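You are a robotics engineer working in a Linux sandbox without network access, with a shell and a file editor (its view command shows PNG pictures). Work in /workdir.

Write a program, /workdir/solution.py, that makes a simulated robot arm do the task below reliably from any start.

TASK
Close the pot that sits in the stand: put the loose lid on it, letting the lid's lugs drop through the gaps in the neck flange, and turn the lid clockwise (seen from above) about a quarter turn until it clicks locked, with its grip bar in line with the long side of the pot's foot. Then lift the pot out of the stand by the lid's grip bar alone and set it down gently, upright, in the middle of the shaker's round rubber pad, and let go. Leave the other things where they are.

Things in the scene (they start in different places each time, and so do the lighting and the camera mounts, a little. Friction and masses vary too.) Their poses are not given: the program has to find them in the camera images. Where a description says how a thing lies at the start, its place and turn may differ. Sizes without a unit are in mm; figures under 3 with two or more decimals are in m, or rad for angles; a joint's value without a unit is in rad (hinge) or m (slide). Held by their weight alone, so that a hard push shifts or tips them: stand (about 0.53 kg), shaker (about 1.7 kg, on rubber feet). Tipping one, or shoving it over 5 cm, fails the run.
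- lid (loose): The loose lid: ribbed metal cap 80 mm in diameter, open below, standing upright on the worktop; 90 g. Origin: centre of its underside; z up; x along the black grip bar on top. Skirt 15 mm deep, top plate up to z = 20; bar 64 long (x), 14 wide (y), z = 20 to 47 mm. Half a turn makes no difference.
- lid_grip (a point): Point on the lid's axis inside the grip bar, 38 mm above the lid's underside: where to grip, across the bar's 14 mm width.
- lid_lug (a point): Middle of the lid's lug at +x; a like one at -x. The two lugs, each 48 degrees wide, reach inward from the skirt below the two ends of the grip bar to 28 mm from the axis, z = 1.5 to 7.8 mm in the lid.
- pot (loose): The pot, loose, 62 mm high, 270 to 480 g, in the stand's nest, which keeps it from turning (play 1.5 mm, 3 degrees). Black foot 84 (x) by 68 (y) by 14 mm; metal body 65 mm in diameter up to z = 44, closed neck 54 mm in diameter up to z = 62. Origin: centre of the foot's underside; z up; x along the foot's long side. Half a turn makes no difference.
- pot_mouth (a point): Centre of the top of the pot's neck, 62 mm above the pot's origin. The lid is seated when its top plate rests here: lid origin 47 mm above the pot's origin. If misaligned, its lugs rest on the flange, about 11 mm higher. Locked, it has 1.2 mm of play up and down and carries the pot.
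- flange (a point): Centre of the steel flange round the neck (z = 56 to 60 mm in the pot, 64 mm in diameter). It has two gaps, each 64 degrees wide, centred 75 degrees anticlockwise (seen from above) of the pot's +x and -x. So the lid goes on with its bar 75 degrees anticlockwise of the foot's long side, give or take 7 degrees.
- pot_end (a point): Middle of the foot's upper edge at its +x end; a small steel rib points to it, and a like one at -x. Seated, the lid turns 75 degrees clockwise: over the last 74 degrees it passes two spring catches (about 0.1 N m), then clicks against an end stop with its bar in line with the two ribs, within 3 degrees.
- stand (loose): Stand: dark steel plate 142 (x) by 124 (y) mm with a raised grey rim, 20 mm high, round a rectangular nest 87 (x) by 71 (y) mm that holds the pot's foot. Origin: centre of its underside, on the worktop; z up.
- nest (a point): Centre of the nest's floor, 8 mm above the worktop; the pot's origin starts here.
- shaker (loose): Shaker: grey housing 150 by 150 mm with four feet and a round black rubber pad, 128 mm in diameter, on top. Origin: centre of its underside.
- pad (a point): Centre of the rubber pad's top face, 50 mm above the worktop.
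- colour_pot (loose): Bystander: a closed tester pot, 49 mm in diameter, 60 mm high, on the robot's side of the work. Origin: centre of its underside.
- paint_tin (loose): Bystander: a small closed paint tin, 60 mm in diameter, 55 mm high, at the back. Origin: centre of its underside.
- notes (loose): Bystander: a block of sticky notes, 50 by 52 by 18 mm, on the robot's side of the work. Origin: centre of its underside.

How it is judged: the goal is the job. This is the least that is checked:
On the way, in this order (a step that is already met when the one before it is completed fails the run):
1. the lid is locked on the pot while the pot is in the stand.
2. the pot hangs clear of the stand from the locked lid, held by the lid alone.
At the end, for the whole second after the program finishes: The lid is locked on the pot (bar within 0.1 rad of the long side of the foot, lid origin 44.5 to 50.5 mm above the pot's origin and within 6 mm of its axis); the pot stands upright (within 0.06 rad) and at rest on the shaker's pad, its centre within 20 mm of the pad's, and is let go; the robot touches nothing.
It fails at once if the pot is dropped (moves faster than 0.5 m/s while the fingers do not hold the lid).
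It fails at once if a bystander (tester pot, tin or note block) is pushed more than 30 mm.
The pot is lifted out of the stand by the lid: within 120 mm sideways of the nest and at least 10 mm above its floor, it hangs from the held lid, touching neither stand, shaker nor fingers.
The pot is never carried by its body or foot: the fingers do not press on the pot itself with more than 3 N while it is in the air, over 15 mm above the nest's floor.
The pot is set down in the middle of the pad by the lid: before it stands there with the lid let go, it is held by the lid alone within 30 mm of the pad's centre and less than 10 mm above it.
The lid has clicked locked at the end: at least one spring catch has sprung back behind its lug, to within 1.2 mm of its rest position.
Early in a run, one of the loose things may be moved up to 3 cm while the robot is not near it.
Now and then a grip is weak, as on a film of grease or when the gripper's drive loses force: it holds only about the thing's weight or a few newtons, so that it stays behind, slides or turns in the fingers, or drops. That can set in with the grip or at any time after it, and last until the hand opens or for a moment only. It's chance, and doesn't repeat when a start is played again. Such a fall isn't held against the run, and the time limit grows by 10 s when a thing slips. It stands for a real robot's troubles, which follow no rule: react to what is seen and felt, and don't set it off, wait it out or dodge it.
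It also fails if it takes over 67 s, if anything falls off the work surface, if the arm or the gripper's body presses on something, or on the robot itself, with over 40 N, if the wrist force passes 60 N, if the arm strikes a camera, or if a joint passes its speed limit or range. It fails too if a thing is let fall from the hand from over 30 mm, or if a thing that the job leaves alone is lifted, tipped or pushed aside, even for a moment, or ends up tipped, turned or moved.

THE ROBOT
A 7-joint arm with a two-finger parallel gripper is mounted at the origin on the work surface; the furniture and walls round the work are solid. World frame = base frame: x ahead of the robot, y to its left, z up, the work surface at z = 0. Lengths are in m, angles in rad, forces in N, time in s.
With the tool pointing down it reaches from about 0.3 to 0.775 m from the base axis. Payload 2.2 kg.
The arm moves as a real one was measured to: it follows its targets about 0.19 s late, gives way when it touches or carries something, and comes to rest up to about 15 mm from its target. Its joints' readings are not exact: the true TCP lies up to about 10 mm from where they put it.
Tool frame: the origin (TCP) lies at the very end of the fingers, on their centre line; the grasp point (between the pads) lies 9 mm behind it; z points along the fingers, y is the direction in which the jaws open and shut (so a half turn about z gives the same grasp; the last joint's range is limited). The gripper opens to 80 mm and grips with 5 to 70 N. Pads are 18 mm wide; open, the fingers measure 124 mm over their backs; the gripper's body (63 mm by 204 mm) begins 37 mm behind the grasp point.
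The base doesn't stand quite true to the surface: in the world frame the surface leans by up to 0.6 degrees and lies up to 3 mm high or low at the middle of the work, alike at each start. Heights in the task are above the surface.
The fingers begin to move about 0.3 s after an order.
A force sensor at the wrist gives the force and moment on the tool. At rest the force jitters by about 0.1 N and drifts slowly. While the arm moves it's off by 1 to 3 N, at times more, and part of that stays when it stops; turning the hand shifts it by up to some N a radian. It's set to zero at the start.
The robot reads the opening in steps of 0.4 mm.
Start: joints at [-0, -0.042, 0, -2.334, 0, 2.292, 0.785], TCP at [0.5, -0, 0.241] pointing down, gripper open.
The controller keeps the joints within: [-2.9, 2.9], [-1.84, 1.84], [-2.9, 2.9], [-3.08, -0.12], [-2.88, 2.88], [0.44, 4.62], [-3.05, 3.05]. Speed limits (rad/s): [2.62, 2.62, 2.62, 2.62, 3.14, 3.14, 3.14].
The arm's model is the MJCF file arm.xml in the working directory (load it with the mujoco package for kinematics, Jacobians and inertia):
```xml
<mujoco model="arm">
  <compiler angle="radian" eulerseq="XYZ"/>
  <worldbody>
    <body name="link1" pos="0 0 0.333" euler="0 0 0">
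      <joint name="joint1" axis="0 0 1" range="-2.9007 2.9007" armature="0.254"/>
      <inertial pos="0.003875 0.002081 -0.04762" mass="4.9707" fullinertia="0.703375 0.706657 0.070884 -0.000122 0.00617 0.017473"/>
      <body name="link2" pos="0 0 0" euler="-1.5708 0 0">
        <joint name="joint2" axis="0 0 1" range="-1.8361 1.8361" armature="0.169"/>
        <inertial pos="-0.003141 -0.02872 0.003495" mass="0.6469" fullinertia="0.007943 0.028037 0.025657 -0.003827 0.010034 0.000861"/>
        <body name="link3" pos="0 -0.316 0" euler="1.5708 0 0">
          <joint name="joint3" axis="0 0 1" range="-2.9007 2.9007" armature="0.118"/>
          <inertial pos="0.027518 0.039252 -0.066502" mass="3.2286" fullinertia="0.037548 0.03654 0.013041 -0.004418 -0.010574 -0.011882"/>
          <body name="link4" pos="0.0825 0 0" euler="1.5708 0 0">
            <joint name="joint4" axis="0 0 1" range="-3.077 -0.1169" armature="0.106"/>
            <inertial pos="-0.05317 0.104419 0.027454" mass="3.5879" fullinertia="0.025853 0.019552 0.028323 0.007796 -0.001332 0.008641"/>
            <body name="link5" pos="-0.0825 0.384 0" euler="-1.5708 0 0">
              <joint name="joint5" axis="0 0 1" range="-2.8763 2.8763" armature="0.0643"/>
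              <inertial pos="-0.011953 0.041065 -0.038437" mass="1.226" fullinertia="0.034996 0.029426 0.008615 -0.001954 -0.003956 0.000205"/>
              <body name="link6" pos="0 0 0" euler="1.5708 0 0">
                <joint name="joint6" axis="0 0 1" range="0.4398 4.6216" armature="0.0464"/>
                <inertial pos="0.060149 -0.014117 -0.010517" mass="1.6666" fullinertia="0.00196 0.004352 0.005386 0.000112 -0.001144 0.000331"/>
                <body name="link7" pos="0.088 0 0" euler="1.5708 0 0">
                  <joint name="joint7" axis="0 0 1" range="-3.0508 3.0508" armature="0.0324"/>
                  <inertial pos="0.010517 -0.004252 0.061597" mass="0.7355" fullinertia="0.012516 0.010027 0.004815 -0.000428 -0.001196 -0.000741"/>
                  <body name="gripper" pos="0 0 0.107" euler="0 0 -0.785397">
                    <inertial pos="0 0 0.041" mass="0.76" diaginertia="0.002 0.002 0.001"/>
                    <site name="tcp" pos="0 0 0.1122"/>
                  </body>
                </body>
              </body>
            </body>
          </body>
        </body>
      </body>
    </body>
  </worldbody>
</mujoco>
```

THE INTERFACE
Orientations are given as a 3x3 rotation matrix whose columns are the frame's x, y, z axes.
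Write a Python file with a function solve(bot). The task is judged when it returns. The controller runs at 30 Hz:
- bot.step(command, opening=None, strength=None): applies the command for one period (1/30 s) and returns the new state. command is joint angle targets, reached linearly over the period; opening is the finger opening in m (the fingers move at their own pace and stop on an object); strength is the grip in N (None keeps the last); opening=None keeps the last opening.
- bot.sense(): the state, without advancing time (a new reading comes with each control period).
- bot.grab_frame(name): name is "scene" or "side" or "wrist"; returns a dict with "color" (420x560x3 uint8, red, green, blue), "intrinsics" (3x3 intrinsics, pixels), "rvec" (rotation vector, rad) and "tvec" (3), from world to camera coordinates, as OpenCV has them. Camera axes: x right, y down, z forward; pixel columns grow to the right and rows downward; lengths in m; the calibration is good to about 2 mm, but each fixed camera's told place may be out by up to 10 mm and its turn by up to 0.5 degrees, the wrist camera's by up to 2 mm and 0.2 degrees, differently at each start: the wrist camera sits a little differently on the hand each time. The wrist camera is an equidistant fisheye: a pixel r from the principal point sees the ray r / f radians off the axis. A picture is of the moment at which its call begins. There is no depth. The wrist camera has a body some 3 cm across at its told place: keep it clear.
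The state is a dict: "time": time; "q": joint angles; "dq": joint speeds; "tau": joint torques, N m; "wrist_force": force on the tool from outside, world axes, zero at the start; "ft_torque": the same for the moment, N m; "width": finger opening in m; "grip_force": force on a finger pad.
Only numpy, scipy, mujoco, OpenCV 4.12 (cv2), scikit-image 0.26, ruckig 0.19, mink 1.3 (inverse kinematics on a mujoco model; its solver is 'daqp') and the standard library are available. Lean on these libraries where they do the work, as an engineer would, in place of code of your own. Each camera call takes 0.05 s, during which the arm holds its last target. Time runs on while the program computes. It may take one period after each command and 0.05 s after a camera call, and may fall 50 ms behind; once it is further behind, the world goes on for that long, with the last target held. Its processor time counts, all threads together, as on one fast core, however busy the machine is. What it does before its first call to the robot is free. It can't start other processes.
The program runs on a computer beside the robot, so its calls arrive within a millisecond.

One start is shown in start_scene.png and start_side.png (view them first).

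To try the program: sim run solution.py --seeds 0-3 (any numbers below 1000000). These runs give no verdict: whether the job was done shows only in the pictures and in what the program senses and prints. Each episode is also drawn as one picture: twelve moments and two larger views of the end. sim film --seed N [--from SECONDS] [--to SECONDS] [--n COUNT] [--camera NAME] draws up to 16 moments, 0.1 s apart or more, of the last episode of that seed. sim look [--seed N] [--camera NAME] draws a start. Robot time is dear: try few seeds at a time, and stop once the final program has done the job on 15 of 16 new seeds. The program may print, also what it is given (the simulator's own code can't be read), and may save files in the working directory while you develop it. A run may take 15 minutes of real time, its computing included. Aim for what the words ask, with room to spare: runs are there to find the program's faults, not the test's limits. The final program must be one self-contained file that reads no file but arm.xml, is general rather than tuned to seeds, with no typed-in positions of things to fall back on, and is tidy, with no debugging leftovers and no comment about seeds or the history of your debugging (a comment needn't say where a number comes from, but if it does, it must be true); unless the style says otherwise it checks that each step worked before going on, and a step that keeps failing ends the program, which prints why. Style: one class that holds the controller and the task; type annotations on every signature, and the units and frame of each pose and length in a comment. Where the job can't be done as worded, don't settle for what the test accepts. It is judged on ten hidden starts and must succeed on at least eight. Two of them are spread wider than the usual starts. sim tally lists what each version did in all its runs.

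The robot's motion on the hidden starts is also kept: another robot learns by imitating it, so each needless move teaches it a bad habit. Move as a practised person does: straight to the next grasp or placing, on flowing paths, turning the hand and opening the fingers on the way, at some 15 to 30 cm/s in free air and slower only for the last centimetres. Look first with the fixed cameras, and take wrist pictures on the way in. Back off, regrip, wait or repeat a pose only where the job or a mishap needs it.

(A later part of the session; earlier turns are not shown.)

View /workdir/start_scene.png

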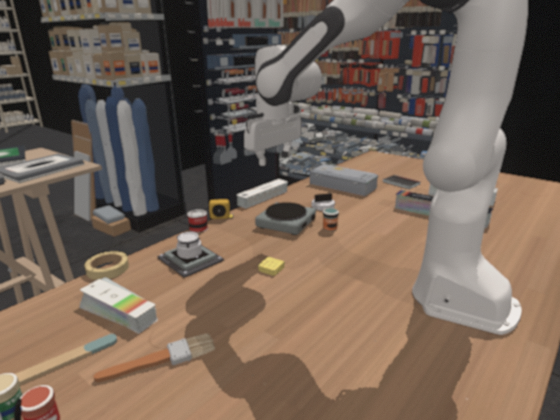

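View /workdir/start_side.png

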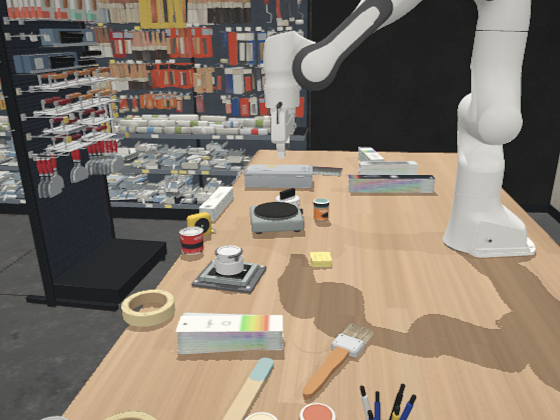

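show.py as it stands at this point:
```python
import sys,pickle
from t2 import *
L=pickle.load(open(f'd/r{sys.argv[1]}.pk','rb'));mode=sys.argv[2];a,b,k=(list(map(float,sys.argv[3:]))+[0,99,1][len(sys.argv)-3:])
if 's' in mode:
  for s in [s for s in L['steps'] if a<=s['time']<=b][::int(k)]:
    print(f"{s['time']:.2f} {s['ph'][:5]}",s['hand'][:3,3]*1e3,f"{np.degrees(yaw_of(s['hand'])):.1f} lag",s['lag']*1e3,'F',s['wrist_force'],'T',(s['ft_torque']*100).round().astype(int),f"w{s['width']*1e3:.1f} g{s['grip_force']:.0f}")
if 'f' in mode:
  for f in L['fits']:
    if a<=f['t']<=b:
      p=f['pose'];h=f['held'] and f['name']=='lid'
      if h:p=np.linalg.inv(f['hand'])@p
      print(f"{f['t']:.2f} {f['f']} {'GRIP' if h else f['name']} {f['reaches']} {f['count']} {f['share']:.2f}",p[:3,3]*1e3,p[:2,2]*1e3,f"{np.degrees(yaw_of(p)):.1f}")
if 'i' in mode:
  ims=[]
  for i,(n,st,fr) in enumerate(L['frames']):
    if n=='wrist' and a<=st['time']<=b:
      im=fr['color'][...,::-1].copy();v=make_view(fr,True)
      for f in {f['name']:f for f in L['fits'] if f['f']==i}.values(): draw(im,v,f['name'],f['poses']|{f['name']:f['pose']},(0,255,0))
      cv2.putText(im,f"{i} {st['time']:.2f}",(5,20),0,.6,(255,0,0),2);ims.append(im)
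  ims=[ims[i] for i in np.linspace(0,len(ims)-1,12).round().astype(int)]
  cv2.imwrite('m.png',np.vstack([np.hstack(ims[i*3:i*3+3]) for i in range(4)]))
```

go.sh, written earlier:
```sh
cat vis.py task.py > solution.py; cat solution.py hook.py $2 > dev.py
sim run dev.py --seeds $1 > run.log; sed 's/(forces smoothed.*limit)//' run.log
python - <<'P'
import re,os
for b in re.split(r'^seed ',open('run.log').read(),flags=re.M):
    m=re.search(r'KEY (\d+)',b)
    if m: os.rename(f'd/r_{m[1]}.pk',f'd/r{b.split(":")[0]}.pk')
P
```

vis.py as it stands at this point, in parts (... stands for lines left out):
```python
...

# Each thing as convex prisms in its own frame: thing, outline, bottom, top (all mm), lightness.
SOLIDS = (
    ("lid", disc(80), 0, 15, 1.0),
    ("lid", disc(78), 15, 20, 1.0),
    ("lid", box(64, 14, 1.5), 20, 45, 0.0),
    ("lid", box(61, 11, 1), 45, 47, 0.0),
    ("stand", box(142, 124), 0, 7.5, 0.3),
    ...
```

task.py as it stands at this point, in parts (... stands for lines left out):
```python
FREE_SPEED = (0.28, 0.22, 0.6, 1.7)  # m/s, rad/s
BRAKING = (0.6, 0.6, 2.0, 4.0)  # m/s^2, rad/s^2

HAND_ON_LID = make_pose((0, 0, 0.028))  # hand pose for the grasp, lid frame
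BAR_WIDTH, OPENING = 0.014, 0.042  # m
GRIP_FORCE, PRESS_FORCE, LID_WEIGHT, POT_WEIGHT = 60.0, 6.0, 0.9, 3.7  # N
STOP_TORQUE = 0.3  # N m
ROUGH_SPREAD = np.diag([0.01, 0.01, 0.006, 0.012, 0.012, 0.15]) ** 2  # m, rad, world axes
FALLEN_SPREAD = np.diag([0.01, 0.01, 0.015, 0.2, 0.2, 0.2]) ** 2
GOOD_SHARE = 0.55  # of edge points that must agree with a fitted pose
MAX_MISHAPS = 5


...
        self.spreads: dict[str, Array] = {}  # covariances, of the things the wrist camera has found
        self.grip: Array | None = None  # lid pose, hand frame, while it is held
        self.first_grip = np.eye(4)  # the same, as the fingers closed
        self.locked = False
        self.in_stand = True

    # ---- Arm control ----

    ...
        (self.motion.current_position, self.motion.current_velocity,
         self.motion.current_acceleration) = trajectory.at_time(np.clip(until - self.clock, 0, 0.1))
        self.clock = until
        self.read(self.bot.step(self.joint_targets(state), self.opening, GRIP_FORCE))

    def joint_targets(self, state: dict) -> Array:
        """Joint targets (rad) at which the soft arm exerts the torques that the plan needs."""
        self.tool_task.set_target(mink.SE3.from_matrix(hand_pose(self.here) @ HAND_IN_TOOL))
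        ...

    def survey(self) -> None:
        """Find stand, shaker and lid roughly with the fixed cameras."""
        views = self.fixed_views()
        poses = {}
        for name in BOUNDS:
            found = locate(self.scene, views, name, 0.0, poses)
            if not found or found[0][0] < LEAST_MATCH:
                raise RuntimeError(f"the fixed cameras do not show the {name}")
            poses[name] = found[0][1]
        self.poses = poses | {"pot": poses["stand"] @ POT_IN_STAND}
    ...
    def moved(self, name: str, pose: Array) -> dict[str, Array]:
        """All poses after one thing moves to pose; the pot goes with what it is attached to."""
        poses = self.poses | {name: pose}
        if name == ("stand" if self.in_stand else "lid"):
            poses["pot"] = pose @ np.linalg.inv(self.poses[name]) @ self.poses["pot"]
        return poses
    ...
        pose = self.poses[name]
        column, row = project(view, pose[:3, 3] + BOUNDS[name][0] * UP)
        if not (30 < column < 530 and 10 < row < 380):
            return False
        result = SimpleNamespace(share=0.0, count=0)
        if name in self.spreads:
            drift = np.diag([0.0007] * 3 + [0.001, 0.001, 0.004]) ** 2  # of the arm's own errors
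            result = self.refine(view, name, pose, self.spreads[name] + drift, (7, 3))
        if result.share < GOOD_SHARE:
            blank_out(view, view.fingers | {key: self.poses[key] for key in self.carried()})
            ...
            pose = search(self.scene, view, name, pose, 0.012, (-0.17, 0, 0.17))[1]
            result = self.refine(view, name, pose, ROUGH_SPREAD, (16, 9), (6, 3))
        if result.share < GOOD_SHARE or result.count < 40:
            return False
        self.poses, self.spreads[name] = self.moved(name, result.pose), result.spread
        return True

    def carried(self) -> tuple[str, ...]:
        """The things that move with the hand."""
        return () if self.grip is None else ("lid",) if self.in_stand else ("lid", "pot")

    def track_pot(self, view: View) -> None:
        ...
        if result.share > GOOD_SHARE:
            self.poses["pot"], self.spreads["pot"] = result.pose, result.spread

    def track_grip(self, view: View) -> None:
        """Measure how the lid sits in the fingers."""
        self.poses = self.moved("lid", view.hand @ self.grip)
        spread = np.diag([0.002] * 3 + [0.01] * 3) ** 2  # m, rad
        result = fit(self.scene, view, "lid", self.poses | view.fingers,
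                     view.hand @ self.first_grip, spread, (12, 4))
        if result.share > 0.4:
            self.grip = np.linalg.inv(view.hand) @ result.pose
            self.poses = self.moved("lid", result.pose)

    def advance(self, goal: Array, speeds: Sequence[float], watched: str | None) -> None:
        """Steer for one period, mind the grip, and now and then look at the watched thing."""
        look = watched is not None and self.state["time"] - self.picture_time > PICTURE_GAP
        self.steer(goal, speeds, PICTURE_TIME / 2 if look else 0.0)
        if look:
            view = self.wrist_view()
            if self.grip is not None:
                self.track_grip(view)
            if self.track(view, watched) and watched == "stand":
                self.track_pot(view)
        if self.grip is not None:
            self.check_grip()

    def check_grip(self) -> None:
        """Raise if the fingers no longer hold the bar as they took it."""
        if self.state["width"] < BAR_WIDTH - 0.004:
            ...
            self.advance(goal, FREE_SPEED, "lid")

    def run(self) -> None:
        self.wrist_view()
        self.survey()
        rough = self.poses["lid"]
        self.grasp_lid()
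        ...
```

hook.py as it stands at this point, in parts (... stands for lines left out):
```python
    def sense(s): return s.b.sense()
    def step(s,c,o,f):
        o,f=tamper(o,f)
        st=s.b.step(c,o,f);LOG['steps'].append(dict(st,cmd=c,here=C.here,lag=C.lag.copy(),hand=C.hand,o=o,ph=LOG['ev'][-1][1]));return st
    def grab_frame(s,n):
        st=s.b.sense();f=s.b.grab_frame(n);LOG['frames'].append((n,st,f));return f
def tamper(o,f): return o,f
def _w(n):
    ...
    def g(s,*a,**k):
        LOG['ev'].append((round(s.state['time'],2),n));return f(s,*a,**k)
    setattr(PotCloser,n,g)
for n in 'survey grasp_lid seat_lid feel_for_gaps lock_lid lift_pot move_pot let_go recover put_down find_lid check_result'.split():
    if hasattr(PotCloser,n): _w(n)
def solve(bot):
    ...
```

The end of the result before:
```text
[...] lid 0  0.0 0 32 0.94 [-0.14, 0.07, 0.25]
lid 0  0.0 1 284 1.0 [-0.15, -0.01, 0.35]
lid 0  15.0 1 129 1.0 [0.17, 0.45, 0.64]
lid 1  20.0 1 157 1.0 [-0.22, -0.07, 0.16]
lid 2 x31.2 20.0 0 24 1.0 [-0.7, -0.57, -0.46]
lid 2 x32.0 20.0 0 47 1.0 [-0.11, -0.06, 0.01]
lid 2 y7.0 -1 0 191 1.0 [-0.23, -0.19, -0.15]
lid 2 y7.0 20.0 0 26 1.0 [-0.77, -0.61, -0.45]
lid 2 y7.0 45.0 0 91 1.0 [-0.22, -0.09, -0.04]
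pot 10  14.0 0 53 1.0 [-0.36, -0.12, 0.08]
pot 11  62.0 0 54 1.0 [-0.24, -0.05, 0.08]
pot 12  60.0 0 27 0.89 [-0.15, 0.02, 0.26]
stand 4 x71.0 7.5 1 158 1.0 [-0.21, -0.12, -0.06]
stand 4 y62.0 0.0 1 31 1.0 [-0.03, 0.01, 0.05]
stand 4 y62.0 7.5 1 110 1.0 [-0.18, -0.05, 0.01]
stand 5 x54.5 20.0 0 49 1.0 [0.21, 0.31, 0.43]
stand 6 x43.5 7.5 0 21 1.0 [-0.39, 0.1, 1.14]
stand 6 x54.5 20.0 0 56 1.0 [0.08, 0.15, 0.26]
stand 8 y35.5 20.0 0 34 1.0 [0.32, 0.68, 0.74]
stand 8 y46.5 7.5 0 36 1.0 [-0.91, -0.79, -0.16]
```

```bash
cd /workdir; python - <<'E'
s=open('vis.py').read()
s=s.replace('("lid", disc(80), 0, 15','("lid", disc(81.4), 0, 16').replace('disc(78), 15, 20','disc(79), 16, 20').replace("box(64, 14, 1.5), 20, 45","box(64, 14, 2), 20, 45")
open('vis.py','w').write(s)
s=open('task.py').read()
s=s.replace("""        self.read(self.bot.step(self.joint_targets(state), self.opening, GRIP_FORCE))
""","""        self.bot.step(self.joint_targets(state), self.opening, GRIP_FORCE)
        self.read(self.bot.sense())  # a period fresher than the state that step() returns
""")
s=s.replace("""        self.locked = False
        self.in_stand = True
""","""        self.grip_seen = True  # whether the last picture showed the lid in the fingers
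        self.support = self.here  # hand coordinates at which the held lid can safely be let go
        self.locked = False
""")
s=s.replace('("stand" if self.in_stand else "lid")','("lid" if self.locked else "stand")').replace('("lid",) if self.in_stand else ("lid", "pot")','("lid", "pot") if self.locked else ("lid",)')
s=s.replace("""GRIP_FORCE, PRESS_FORCE, LID_WEIGHT, POT_WEIGHT = 60.0, 6.0, 0.9, 3.7  # N
STOP_TORQUE = 0.3  # N m
""","""GRIP_FORCE, LID_WEIGHT, POT_WEIGHT = 60.0, 0.9, 3.7  # N
FEELING_FORCE = 3.0  # N, on the flange
TURNING_FORCE = 12.0  # N; pressing keeps the loose stand from turning with the lid
STOP_TORQUE = 0.06  # N m, sudden rise that marks the end stop
""")
a=s.index("    def track_grip");b=s.index("    def advance")
s=s[:a]+'''    def track_grip(self, view: View) -> None:
        """Measure how the lid sits in the fingers."""
        lid = view.hand @ self.grip
        spread = np.diag([0.001] * 3 + [0.002] * 3) ** 2  # m, rad
        result = self.refine(view, "lid", lid, spread, (8, 4))
        if result.share < 0.7:
            slipped = self.refine(view, "lid", lid, FALLEN_SPREAD, (28, 16), (10, 4))
            if slipped.share > result.share + 0.1:
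                result = slipped
        self.grip_seen = result.share > 0.45
        if self.grip_seen:
            self.grip = np.linalg.inv(view.hand) @ result.pose
        self.poses = self.moved("lid", view.hand @ self.grip)

'''+s[b:]
s=s[:s.index("    def check_grip")]+'''    def holding(self) -> bool:
        """Whether the bar is between the closed fingers."""
        return self.grip is not None and self.state["width"] > BAR_WIDTH - 0.003

    def over_support(self) -> bool:
        """Whether the held lid could be set down right below."""
        return np.linalg.norm((self.here - self.support)[:2]) < 0.006

    def check_grip(self) -> None:
        """Raise if the lid is lost, or if it slips where a new grip is better than going on."""
        if not self.holding():
            raise RuntimeError("the lid slipped out of the fingers")
        slide, twist = np.linalg.norm(difference(self.grip, self.first_grip).reshape(2, 3), axis=1)
        if self.over_support():
            slipping = (slide > 0.004 or twist > 0.06 or not self.grip_seen
                        or self.state["width"] > BAR_WIDTH + 0.001
                        or self.state["grip_force"] < GRIP_FORCE / 4)
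        else:
            slipping = not self.locked and (twist > 0.25 or not self.grip_seen)
        if slipping:
            raise RuntimeError("the grip on the bar is giving way")

    # ---- Task ----

    def travel(self, target: Callable[[], Array], watched: str, leave: float, cruise: float,
               hover: float, tolerance: float, creep: float) -> None:
        """Arc over to just above target(), in hand coordinates, arriving at creep (m/s) downward.

        leave, cruise and hover are heights (m) above the target: where the hand sets off sideways,
        flies and arrives. It sinks once the wrist camera has found the watched thing, down a funnel
        whose radius ends at tolerance (m).
        """
        under_way = False
        for _ in self.within(6, f"could not line up with the {watched}"):
            goal, here = target(), self.here
            height = here[2] - goal[2]
            goal[:2] += hand_pose(goal)[:2, 2] * np.clip(height, 0, 0.06)  # come in along the axis
            off = np.linalg.norm((goal - here)[:2]) + 0.04 * np.linalg.norm((goal - here)[3:])
            lined_up = watched in self.spreads and off + np.linalg.norm(self.lag[:2]) < tolerance
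            if lined_up and height < hover + 0.001:
                return
            wanted = 0.0 if lined_up else min(hover + 1.2 * off, cruise)
            if watched not in self.spreads:
                wanted = cruise
            goal[2] += wanted
            under_way = under_way or height > min(leave, wanted - 0.003)
            speeds = np.array(FREE_SPEED) * [under_way, 1, under_way, under_way]
            if wanted < height:
                speeds[1] = min(speeds[1], creep + 4 * max(height - hover, 0))
            self.advance(goal, speeds, watched)

    def grasp_lid(self) -> None:
        """Take the lid by its bar, with the hand turned to suit what follows."""
        turning = self.lid_on_pot() and not self.locked
        yaws = reachable_yaws(self.poses["lid"], self.turn_left() if turning else 0.0)
        effort = abs(yaws - self.here[5])
        if not self.lid_on_pot():
            later = reachable_yaws(self.poses["pot"] @ SEATED_LID, LOCK_TURN)
            effort += 0.8 * abs(yaws[:, None] - later).min(1)
        yaw = yaws[effort.argmin()]

        def target() -> Array:
            return hand_coordinates(facing(self.poses["lid"], yaw) @ HAND_ON_LID, yaw)

        self.travel(target, "lid", leave=0.03, cruise=0.11, hover=0.024, tolerance=0.006, creep=0.07)
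        self.opening = 0.0  # the fingers take longer to reach the bar than the hand to get down
        for _ in self.within(1.4, "the fingers did not get a firm hold of the bar"):
            self.steer(target(), (0.05, 0.07, 0.3, 0.5))
            if self.lag[2] < -0.006:
                raise RuntimeError("the fingers met something on the way to the bar")
            if (abs(self.state["width"] - BAR_WIDTH) < 0.001
                    and self.state["grip_force"] > GRIP_FORCE / 2):
                break
        seen = np.linalg.inv(self.hand) @ facing(self.poses["lid"], yaw)
        self.grip = make_pose(seen[:3, 3])  # the jaws square the bar
        self.track_grip(self.wrist_view())
        self.first_grip, self.support = self.grip, self.here

    def lid_on_pot(self) -> bool:
        """Whether the lid's lugs are below the flange."""
        offset = (self.poses["lid"] - self.poses["pot"] @ LOCKED_LID)[:3, 3]  # m, world
        return self.locked or (np.linalg.norm(offset[:2]) < 0.008 and abs(offset[2]) < 0.005)

    def turn_left(self) -> float:
        """Clockwise turn (rad) that brings the bar in line with the pot's foot."""
        return wrap(yaw_of(self.poses["lid"]) - yaw_of(self.poses["pot"]) - 0.7) + 0.7

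    def seat_lid(self) -> None:
        """Carry the lid to the pot and lower its lugs through the gaps in the flange."""
        yaws = reachable_yaws(self.poses["pot"] @ SEATED_LID, LOCK_TURN)
        yaw = yaws[abs(yaws - self.here[5]).argmin()]

        def target() -> Array:
            lid = facing(self.poses["pot"] @ SEATED_LID, yaw)
            return hand_coordinates(lid @ np.linalg.inv(self.grip), yaw)

        self.give_way([], LID_WEIGHT)
        self.travel(target, "stand", leave=-0.02, cruise=0.06, hover=0.019, tolerance=0.002, creep=0.03)
        self.support = target()
        for _ in self.within(2, "the lid did not meet the pot"):
            self.advance(self.support - [0, 0, 0.01, 0, 0, 0], (0.02, 0.03, 0.1, 0.2), None)
            if self.touching():
                break
        self.feel_for_gaps(self.support)

    def feel_for_gaps(self, seat: Array) -> None:
        """If the lid rests too high, circle it about seat (hand coordinates) until it drops in."""
        self.give_way([2], LID_WEIGHT - FEELING_FORCE)
        for spent in self.within(5, "the lugs did not drop through the gaps"):
            if self.hand[2, 3] - seat[2] < 0.004:
                return
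            radius = min(0.002 + 0.001 * spent, 0.005)  # m
            wiggle = [np.cos(6 * spent), np.sin(6 * spent), 0, 0, 0, 15 * np.sin(4 * spent)]
            self.advance(seat + radius * np.array(wiggle), (0.04, 0, 0.1, 0.5), None)

    def lock_lid(self) -> None:
        """Press the lid down and turn it clockwise until the end stop is felt."""
        self.give_way([0, 1, 2], LID_WEIGHT - TURNING_FORCE)
        stand_yaw = yaw_of(self.poses["stand"])
        torques = deque(maxlen=8)  # N m, about world z
        for spent in self.within(5, "the lid did not reach its end stop"):
            self.poses["lid"] = self.hand @ self.grip
            left = self.turn_left()
            torques.append(self.state["ft_torque"][2])
            stand_follows = wrap(stand_yaw - yaw_of(self.poses["stand"]))
            if left < 0.06 and (torques[-1] - min(torques) > STOP_TORQUE or stand_follows > 0.05):
                break
            if stand_follows > 0.15 or left < -0.2:
                raise RuntimeError("the lid does not turn on the pot as it should")
            planned_left = left + wrap(self.here[5] - yaw_of(self.hand))
            rate = min(0.15 + 4 * max(planned_left - 0.01, 0), 1.2, 8 * spent ** 2)  # rad/s
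            self.advance(self.here - [0, 0, 0, 0, 0, 1], (0, 0, 0, rate), "stand")
        self.locked = True
        self.poses["pot"] = self.poses["lid"] @ np.linalg.inv(LOCKED_LID)

    def move_pot(self) -> None:
        """Lift the pot by the lid and set it down in the middle of the pad."""
        self.give_way([], LID_WEIGHT + POT_WEIGHT)
        self.support = self.here
        yaw = self.here[5]

        def target() -> Array:
            pot = make_pose((self.poses["shaker"] @ PAD)[:3, 3], yaw)
            return hand_coordinates(pot @ LOCKED_LID @ np.linalg.inv(self.grip), yaw)

        self.travel(target, "shaker", leave=-0.012, cruise=0.03, hover=0.008, tolerance=0.005, creep=0.02)
        self.support = target()
        for _ in self.within(2, "the pot did not meet the pad"):
            self.steer(self.support - [0, 0, 0.015, 0, 0, 0], (0.02, 0.02, 0.1, 0.2))
            if self.touching():
                break

    def open_fingers(self) -> None:
        """Take the arm's force off the lid and let go of the bar."""
        self.give_way([2], 0.0)
        if self.holding():
            self.poses = self.moved("lid", self.hand @ self.grip)
        self.grip, self.opening = None, OPENING
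        for spent in self.within(2, "the fingers did not open"):
            self.steer(self.here)
            if spent > 0.3 and self.state["width"] > BAR_WIDTH + 0.008:
                break
        self.give_way([], 0.0)

    def move_to(self, goal: Array, near: float) -> None:
        """Go straight to within near (m) of goal (hand coordinates)."""
        for _ in self.within(5, "the arm did not get where it was sent"):
            if np.linalg.norm((goal - self.here)[:3]) < near:
                return
            self.steer(goal)

    def let_go(self) -> None:
        """Release the pot, draw the hand up and check that the pot stands closed on the pad."""
        self.open_fingers()
        self.move_to(self.here + [0, 0, 0.07, 0, 0, 0], 0.001)
        result = self.refine(self.wrist_view(), "lid", self.poses["lid"], ROUGH_SPREAD, (16, 9), (6, 3))
        offset = (result.pose - self.poses["shaker"] @ PAD @ LOCKED_LID)[:3, 3]  # m, world
        if result.share < GOOD_SHARE or np.linalg.norm(offset) > 0.014:
            raise RuntimeError("the pot does not stand in the middle of the pad")

    # ---- Mishaps ----

    def put_down(self) -> None:
        """Take the slipping lid back to its support, for as long as it stays in the fingers."""
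        for _ in self.within(6, "could not put the lid down"):
            goal = self.support.copy()
            height = self.here[2] - goal[2]
            if not self.holding():
                return
            if not self.over_support():
                goal[2] = self.here[2]
            elif height < 0.001 or (height < 0.02 and self.touching()):
                return
            self.steer(goal, (0.2, min(0.03 + 4 * max(height - 0.02, 0), 0.15), 0.6, 1.2))
            self.poses = self.moved("lid", self.hand @ self.grip)

    def find_lid(self, view: View, guesses: Sequence[Array]) -> bool:
        """Adopt the best fit of the lid, which may lean, from these poses; False if none is good."""
        results = []
        for guess in guesses:
            for spread, doubt in ((ROUGH_SPREAD, 0.0), (FALLEN_SPREAD, 0.06)):
                result = self.refine(view, "lid", guess, spread, (22, 14), (10, 6), (5, 3))
                results.append((result.share * (result.count >= 40) - doubt, result))
        share, best = max(results, key=itemgetter(0))
        if share > 0.72:
            self.poses, self.spreads["lid"] = self.moved("lid", best.pose), best.spread
        return share > 0.72

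    def look_for_lid(self, place: Array) -> bool:
        """Search the surroundings of place (x, y in m, world) from above, at each likely level."""
        self.move_to(np.r_[self.here[:2], 0.22, 0, 0, self.here[5]], 0.06)
        self.move_to(np.r_[place, 0.22, 0, 0, self.here[5]], 0.001)
        view = self.wrist_view()
        blank_out(view, view.fingers)
        guesses = []
        for level in np.array([0.0, 0.02, 0.055]) + self.locked * LOCKED_LID[2, 3]:
            pose = search(self.scene, view, "lid", make_pose((*place, level)), 0.1, YAWS[::2])[1]
            guesses.append(search(self.scene, view, "lid", pose, 0.018, YAWS)[1])
        return self.find_lid(view, guesses)

    def recover(self) -> None:
        """After a mishap, get the lid safely out of the hand and find out where it lies."""
        if not self.yielding.any():
            self.put_down()
        self.open_fingers()
        left_behind = hand_pose(self.support) @ self.first_grip
        if self.find_lid(self.wrist_view(), (self.poses["lid"], left_behind)):
            return
        if self.look_for_lid(self.poses["lid"][:2, 3]):
            return
        others = {name: self.poses[name] for name in ("stand", "shaker")}
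        level = self.locked * LOCKED_LID[2, 3]
        for score, pose in locate(self.scene, self.fixed_views(), "lid", level, others)[:2]:
            if score > LEAST_MATCH and self.look_for_lid(pose[:2, 3]):
                return
        raise LookupError("the lid is not to be seen with its bar upward")

    def run(self) -> None:
        """Do the task; after a mishap, carry on from the state that things are in."""
        self.survey()
        for attempt in range(MAX_ATTEMPTS):
            try:
                if attempt:
                    self.recover()
                self.grasp_lid()
                if not self.lid_on_pot():
                    self.seat_lid()
                if not self.locked:
                    self.lock_lid()
                self.move_pot()
                self.let_go()
            except RuntimeError as mishap:
                print(f"{self.state['time']:.1f} s: {mishap}")
            else:
                print("Done: the locked pot stands on the pad.")
                return
        self.halt(f"{MAX_ATTEMPTS} attempts went wrong")

    def halt(self, reason: str) -> None:
        """Bring the arm to rest and say why the task is given up."""
        print(f"Giving up: {reason}.")
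        self.give_way([], max(self.lift_force, 0.0))
        for _ in range(15):
            self.steer(self.here)


def solve(bot: Any) -> None:
    """Entry point: do the task with the given robot."""
    closer = PotCloser(bot)
    try:
        closer.run()
    except LookupError as missing:
        closer.halt(str(missing))
'''
s=s.replace("MAX_MISHAPS = 5","MAX_ATTEMPTS = 6").replace('raise RuntimeError(f"the fixed cameras','raise LookupError(f"the fixed cameras')
s=s.replace("HAND_ON_LID =","PAD = make_pose((0, 0, 0.05))  # centre of the pad's top, shaker frame\nHAND_ON_LID =")
s=s.replace('''        views = self.fixed_views()
        poses = {}''','''        self.wrist_view()
        views = self.fixed_views()
        poses = {}''')
s=s.replace('''            return False
        self.poses, self.spreads[name] =''','''            return False
        if not self.spreads:  # the fixed cameras err much alike for all things
            shift = make_pose(0.6 * (result.pose - self.poses[name])[:3, 3] * [1, 1, 0])
            self.poses = {key: shift @ rough for key, rough in self.poses.items()}
        self.poses, self.spreads[name] =''')
open('task.py','w').write(s)
h=open('hook.py').read()
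h=h.replace("st=s.b.step(c,o,f);LOG['steps'].append(dict(st,","cpu=time.process_time()-s.t;s.b.step(c,o,f);s.t=time.process_time();st=s.b.sense();LOG['steps'].append(dict(st,cpu=cpu,sup=C.support,").replace("s.b=b","s.b=b;s.t=time.process_time()").replace("f=s.b.grab_frame(n);","f=s.b.grab_frame(n);s.t=time.process_time();")
open('hook.py','w').write(h)
E
cat > summ.py <<'E'
import sys,pickle
from vis import *
np.set_printoptions(precision=1,suppress=True,linewidth=200)
for k in sys.argv[1:]:
  L=pickle.load(open(f'd/r{k}.pk','rb'));S=L['steps'];ph=lambda n:[s for s in S if s['ph']==n]
  try:
    lk=ph('lock_lid');s=lk[8];d=s['hand'][:3,:3].T@(s['hand'][:3,3]-s['sup'][:3])*1e3
    st=[f for f in L['fits'] if f['name']=='stand' and f['share']>.55];a=[f for f in st if f['t']<lk[0]['time']][-1];b=st[-1]
    mn=lambda n,h=False:min([f['share'] for f in {f['f']:f for f in L['fits'] if f['name']==n and f['count']>=40 and(n!='lid' or f['held']==h)}.values()])
    se=ph('seat_lid');mv=ph('move_pot');sh=[f for f in L['fits'] if f['name']=='shaker' and f['share']>.55][-1]
    print(k,'seat err',d,'dF',s['hand'][:3,:3].T@(se[-3]['wrist_force']-se[-18]['wrist_force']),'feel',len(ph('feel_for_gaps')),'stand mv',difference(b['pose'],a['pose'])[[0,1,5]]*1e3,f"end {np.degrees(wrap(yaw_of(lk[-1]['hand'])-yaw_of(b['pose']))):.1f} minshare {mn('lid'):.2f} {mn('lid',True):.2f} {mn('stand'):.2f} {mn('shaker'):.2f} npot",sum(f['name']=='pot' and f['share']>.55 for f in L['fits']),f"padz {(mv[-1]['hand'][2,3]-mv[-1]['sup'][2])*1e3:.1f} fin",(L['fits'][-1]['pose']-sh['pose'])[:3,3]*1e3,f"cpu {S[0]['cpu']:.2f} {max(s['cpu'] for s in S[1:]):.3f} dt {S[0]['time']:.2f} {np.diff([s['time'] for s in S]).max():.2f}")
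  except Exception as e: print(k,repr(e))
E
bash go.sh 1-4; python summ.py 1 2 3 4; python show.py 1 fi 3
```

View /workdir/m.png

```text
seed 1: ran (12.68 s, 0.05 s of it while the program computed)
  peaks : {'wrist_N': 15.13, 'joint_speed': 0.68}
  printed:
    Done: the locked pot stands on the pad.
    KEY 218593453 survey@0.0 grasp_lid@0.0 seat_lid@1.83 feel_for_gaps@5.03 lock_lid@5.03 move_pot@7.0 let_go@10.17
seed 2: ran (12.5 s, 0.05 s of it while the program computed)
  peaks : {'wrist_N': 15.96, 'joint_speed': 0.46}
  printed:
    Done: the locked pot stands on the pad.
    KEY 218612953 survey@0.0 grasp_lid@0.0 seat_lid@2.55 feel_for_gaps@5.53 lock_lid@5.53 move_pot@7.43 let_go@9.98
seed 3: ran (13.62 s, 0.07 s of it while the program computed)
  peaks : {'wrist_N': 15.63, 'joint_speed': 0.63}
  printed:
    Done: the locked pot stands on the pad.
    KEY 218597198 survey@0.0 grasp_lid@0.0 seat_lid@2.29 feel_for_gaps@5.46 lock_lid@5.46 move_pot@7.58 let_go@11.11
seed 4: ran (11.4 s, 0.05 s of it while the program computed)
  peaks : {'wrist_N': 16.41, 'joint_speed': 0.47}
  printed:
    Done: the locked pot stands on the pad.
    KEY 218591831 survey@0.0 grasp_lid@0.0 seat_lid@2.2 feel_for_gaps@4.92 lock_lid@4.92 move_pot@6.78 let_go@8.88
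seed 1 drawn, picture: /workdir/pics/film_39_1.png
seed 2 drawn, picture: /workdir/pics/film_39_2.png
seed 3 drawn, picture: /workdir/pics/film_39_3.png
seed 4 drawn, picture: /workdir/pics/film_39_4.png
4 run
1 seat err [-0.1 -1.6  0.6] dF [-1.5  0.3  0.4] feel 0 stand mv [0.1 3.  1.9] end -1.8 minshare 0.86 0.67 0.08 0.61 npot 1 padz 4.9 fin [ 2.9 -0.2 97.7] cpu 0.48 0.150 dt 0.23 0.08
2 seat err [ 0.7 -0.7  1.1] dF [-0.5  0.3  2.3] feel 0 stand mv [-0.2  2.3 -3.6] end -1.5 minshare 0.92 0.65 0.00 0.66 npot 0 padz 4.5 fin [ 1.4 -1.2 98.5] cpu 0.47 0.145 dt 0.23 0.08
3 seat err [ 0.4 -0.7  0.1] dF [-0.8 -0.1  0.5] feel 0 stand mv [0.5 1.  3.3] end -2.8 minshare 0.87 0.75 0.80 0.69 npot 0 padz 4.3 fin [ 1.4 -0.4 99. ] cpu 0.57 0.120 dt 0.26 0.08
4 seat err [ 0.3 -0.6  0.3] dF [ 0.6 -0.4  1.2] feel 0 stand mv [0.3 0.9 1.3] end -0.8 minshare 0.89 0.71 0.66 0.59 npot 1 padz 3.3 fin [ 0.9 -1.6 97.3] cpu 0.44 0.093 dt 0.23 0.08
3.08 12 GRIP (8, 4) 76 0.83 [ -0.8   2.1 -25.6] [-1.1  0.3] 0.0
3.33 13 GRIP (8, 4) 76 0.82 [ -0.6   2.2 -25.2] [-1.2  0.1] 0.0
3.33 13 stand (16, 9) 96 0.10 [ 357.9 -174.6   11.1] [ 8.  -1.8] 102.1
3.33 13 stand (6, 3) 109 0.08 [ 353.  -175.6    7.3] [ 5.2 -1.4] 100.9
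3.58 14 GRIP (8, 4) 72 0.69 [ -0.9   2.1 -25.8] [-1.4  0.3] 0.0
3.58 14 GRIP (28, 16) 72 0.74 [ -0.6   2.  -26.4] [-23.8  -2.4] 0.4
3.58 14 GRIP (10, 4) 75 0.76 [ -0.3   1.9 -25.9] [-26.5  -1.6] 0.7
3.58 14 stand (16, 9) 121 0.61 [ 424.  -259.7    0.7] [-2.   8.1] 21.0
3.58 14 stand (6, 3) 112 0.68 [ 423.9 -259.7    0.3] [0.3 4.3] 20.9
3.58 14 pot (5, 3) 0 0.00 [ 423.9 -259.7    8.3] [0.3 4.3] 20.9
3.83 15 GRIP (8, 4) 63 0.67 [ -1.    2.1 -25.9] [-1.5  0.5] 0.0
3.83 15 GRIP (28, 16) 63 0.71 [  0.    1.9 -26.2] [-36.5   4.4] 0.2
3.83 15 GRIP (10, 4) 67 0.67 [ -0.2   1.9 -26.2] [-31.9   3.4] 0.2
3.83 15 stand (7, 3) 145 0.94 [ 423.3 -259.4   -0.1] [4.6 8.3] 20.7
3.83 15 pot (5, 3) 22 1.00 [ 423.1 -259.5    7.9] [4.5 8.3] 20.6
4.08 16 GRIP (8, 4) 59 0.69 [ -1.2   2.1 -26.2] [-1.6  0.6] 0.0
4.08 16 GRIP (28, 16) 59 0.75 [ -0.9   2.  -26.5] [-13.5   4.9] -0.0
4.08 16 GRIP (10, 4) 65 0.68 [ -1.2   2.1 -26.6] [-9.2  6.1] -0.2
4.08 16 stand (7, 3) 172 0.88 [ 423.4 -258.9    0.1] [ 5.1 15.7] 20.7
4.08 16 pot (5, 3) 0 0.00 [ 423.1 -259.     8.1] [ 5.1 15.7] 20.6
5.07 17 GRIP (8, 4) 62 0.74 [ -1.3   2.1 -26.5] [-1.7  0.7] 0.0
5.07 17 stand (7, 3) 191 0.95 [ 423.4 -258.3    0.2] [ 6.7 20.3] 20.7
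5.07 17 pot (5, 3) 0 0.00 [ 423.2 -258.3    8.2] [ 6.6 20.3] 20.5
5.32 18 GRIP (8, 4) 59 0.76 [ -1.4   2.1 -26.8] [-1.9  0.8] 0.1
5.32 18 stand (7, 3) 192 0.94 [ 423.2 -258.2    0.1] [ 7.9 22.8] 20.6
5.32 18 pot (5, 3) 0 0.00 [ 423.  -258.2    8.1] [ 7.9 22.8] 20.5
5.57 19 GRIP (8, 4) 60 0.73 [ -1.4   2.1 -26.8] [-2.   0.8] 0.1
5.57 19 stand (7, 3) 199 0.91 [ 423.1 -258.     0.1] [ 8.9 24.7] 20.6
5.57 19 pot (5, 3) 0 0.00 [ 423.  -258.     8.1] [ 8.9 24.7] 20.5
5.82 20 GRIP (8, 4) 62 0.79 [ -1.2   2.1 -26.6] [-2.1  0.8] 0.1
5.82 20 stand (7, 3) 198 0.91 [ 423.1 -257.4    0.2] [ 9.1 24.6] 20.7
5.82 20 pot (5, 3) 0 0.00 [ 422.9 -257.3    8.2] [ 9.1 24.7] 20.6
6.07 21 GRIP (8, 4) 61 0.77 [ -1.2   2.1 -26.4] [-2.3  0.9] 0.1
6.07 21 stand (7, 3) 191 0.78 [ 423.  -256.6    0.1] [ 8.8 26.4] 20.7
6.07 21 pot (5, 3) 0 0.00 [ 422.8 -256.6    8.1] [ 8.8 26.4] 20.6
6.32 22 GRIP (8, 4) 63 0.73 [ -1.    2.2 -25.9] [-2.4  0.7] 0.0
6.32 22 stand (7, 3) 181 0.68 [ 423.1 -256.3    0.1] [ 8.8 26.9] 20.7
6.32 22 pot (5, 3) 0 0.00 [ 422.9 -256.2    8.1] [ 8.8 26.9] 20.6
6.57 23 GRIP (8, 4) 63 0.81 [ -0.9   2.1 -25.7] [-2.5  0.6] 0.0
6.57 23 stand (7, 3) 164 0.66 [ 423.4 -256.     0.1] [ 9.  27.3] 20.8
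6.57 23 pot (5, 3) 0 0.00 [ 423.2 -255.9    8.1] [ 9.  27.3] 20.6
6.82 24 GRIP (8, 4) 62 0.79 [ -0.9   2.2 -25.8] [-2.6  0.4] 0.0
6.82 24 stand (7, 3) 164 0.68 [ 423.5 -255.9    0.2] [ 9.3 27.7] 20.8
6.82 24 pot (5, 3) 0 0.00 [ 423.3 -255.9    8.2] [ 9.3 27.7] 20.7
7.07 25 GRIP (8, 4) 62 0.81 [ -0.9   2.2 -25.8] [-2.7  0.3] 0.0
7.32 26 GRIP (8, 4) 62 0.77 [ -0.9   2.1 -25.8] [-2.9  0.3] 0.0
7.57 27 GRIP (8, 4) 62 0.79 [ -0.9   2.1 -25.7] [-3.   0.2] 0.0
7.82 28 GRIP (8, 4) 62 0.63 [ -0.9   2.2 -25.8] [-3.1 -0. ] 0.0
7.82 28 GRIP (28, 16) 62 0.68 [ -0.6   2.2 -26.7] [-29.2  -3.4] 0.1
7.82 28 GRIP (10, 4) 65 0.69 [ -0.8   2.3 -27.1] [-29.5   1.8] -0.4
8.07 29 GRIP (8, 4) 62 0.71 [ -0.9   2.2 -25.7] [-3.3 -0.1] 0.0
8.32 30 GRIP (8, 4) 62 0.79 [ -0.8   2.1 -25.7] [-3.4 -0.1] 0.0
8.57 31 GRIP (8, 4) 62 0.81 [ -0.8   2.1 -25.7] [-3.6 -0.1] 0.0
8.82 32 GRIP (8, 4) 62 0.82 [ -0.8   2.1 -25.7] [-3.7 -0.1] 0.0
8.82 32 shaker (16, 9) 92 0.72 [444.  257.1  -3.2] [  6.4 -25.7] -2.2
8.82 32 shaker (6, 3) 73 0.74 [446.  256.3  -1.3] [ 3.7 -6. ] -2.2
9.07 33 GRIP (8, 4) 62 0.87 [ -0.8   2.1 -25.8] [-3.9 -0.1] 0.0
9.07 33 shaker (7, 3) 143 0.66 [446.5 254.3  -2.3] [7.8 7.7] -2.1
9.32 34 GRIP (8, 4) 62 0.84 [ -0.8   2.1 -25.8] [-4.  -0.2] 0.0
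9.32 34 shaker (7, 3) 98 0.61 [445.5 254.8  -3.5] [9.4 8.9] -2.2
9.57 35 GRIP (8, 4) 62 0.82 [ -0.7   2.1 -25.7] [-4.2 -0.1] 0.0
9.57 35 shaker (7, 3) 105 0.73 [445.5 254.6  -3.7] [9.2 8.7] -2.4
9.82 36 GRIP (8, 4) 62 0.79 [ -0.8   2.1 -25.9] [-4.4 -0.2] 0.0
9.82 36 shaker (7, 3) 108 0.71 [445.5 254.9  -3.5] [7.5 8.4] -2.5
11.33 37 lid (16, 9) 92 0.85 [448.3 254.6  94.2] [-6.8  4.7] 18.1
11.33 37 lid (6, 3) 90 0.86 [448.4 254.7  94.2] [-6.4  3.4] 18.1
```

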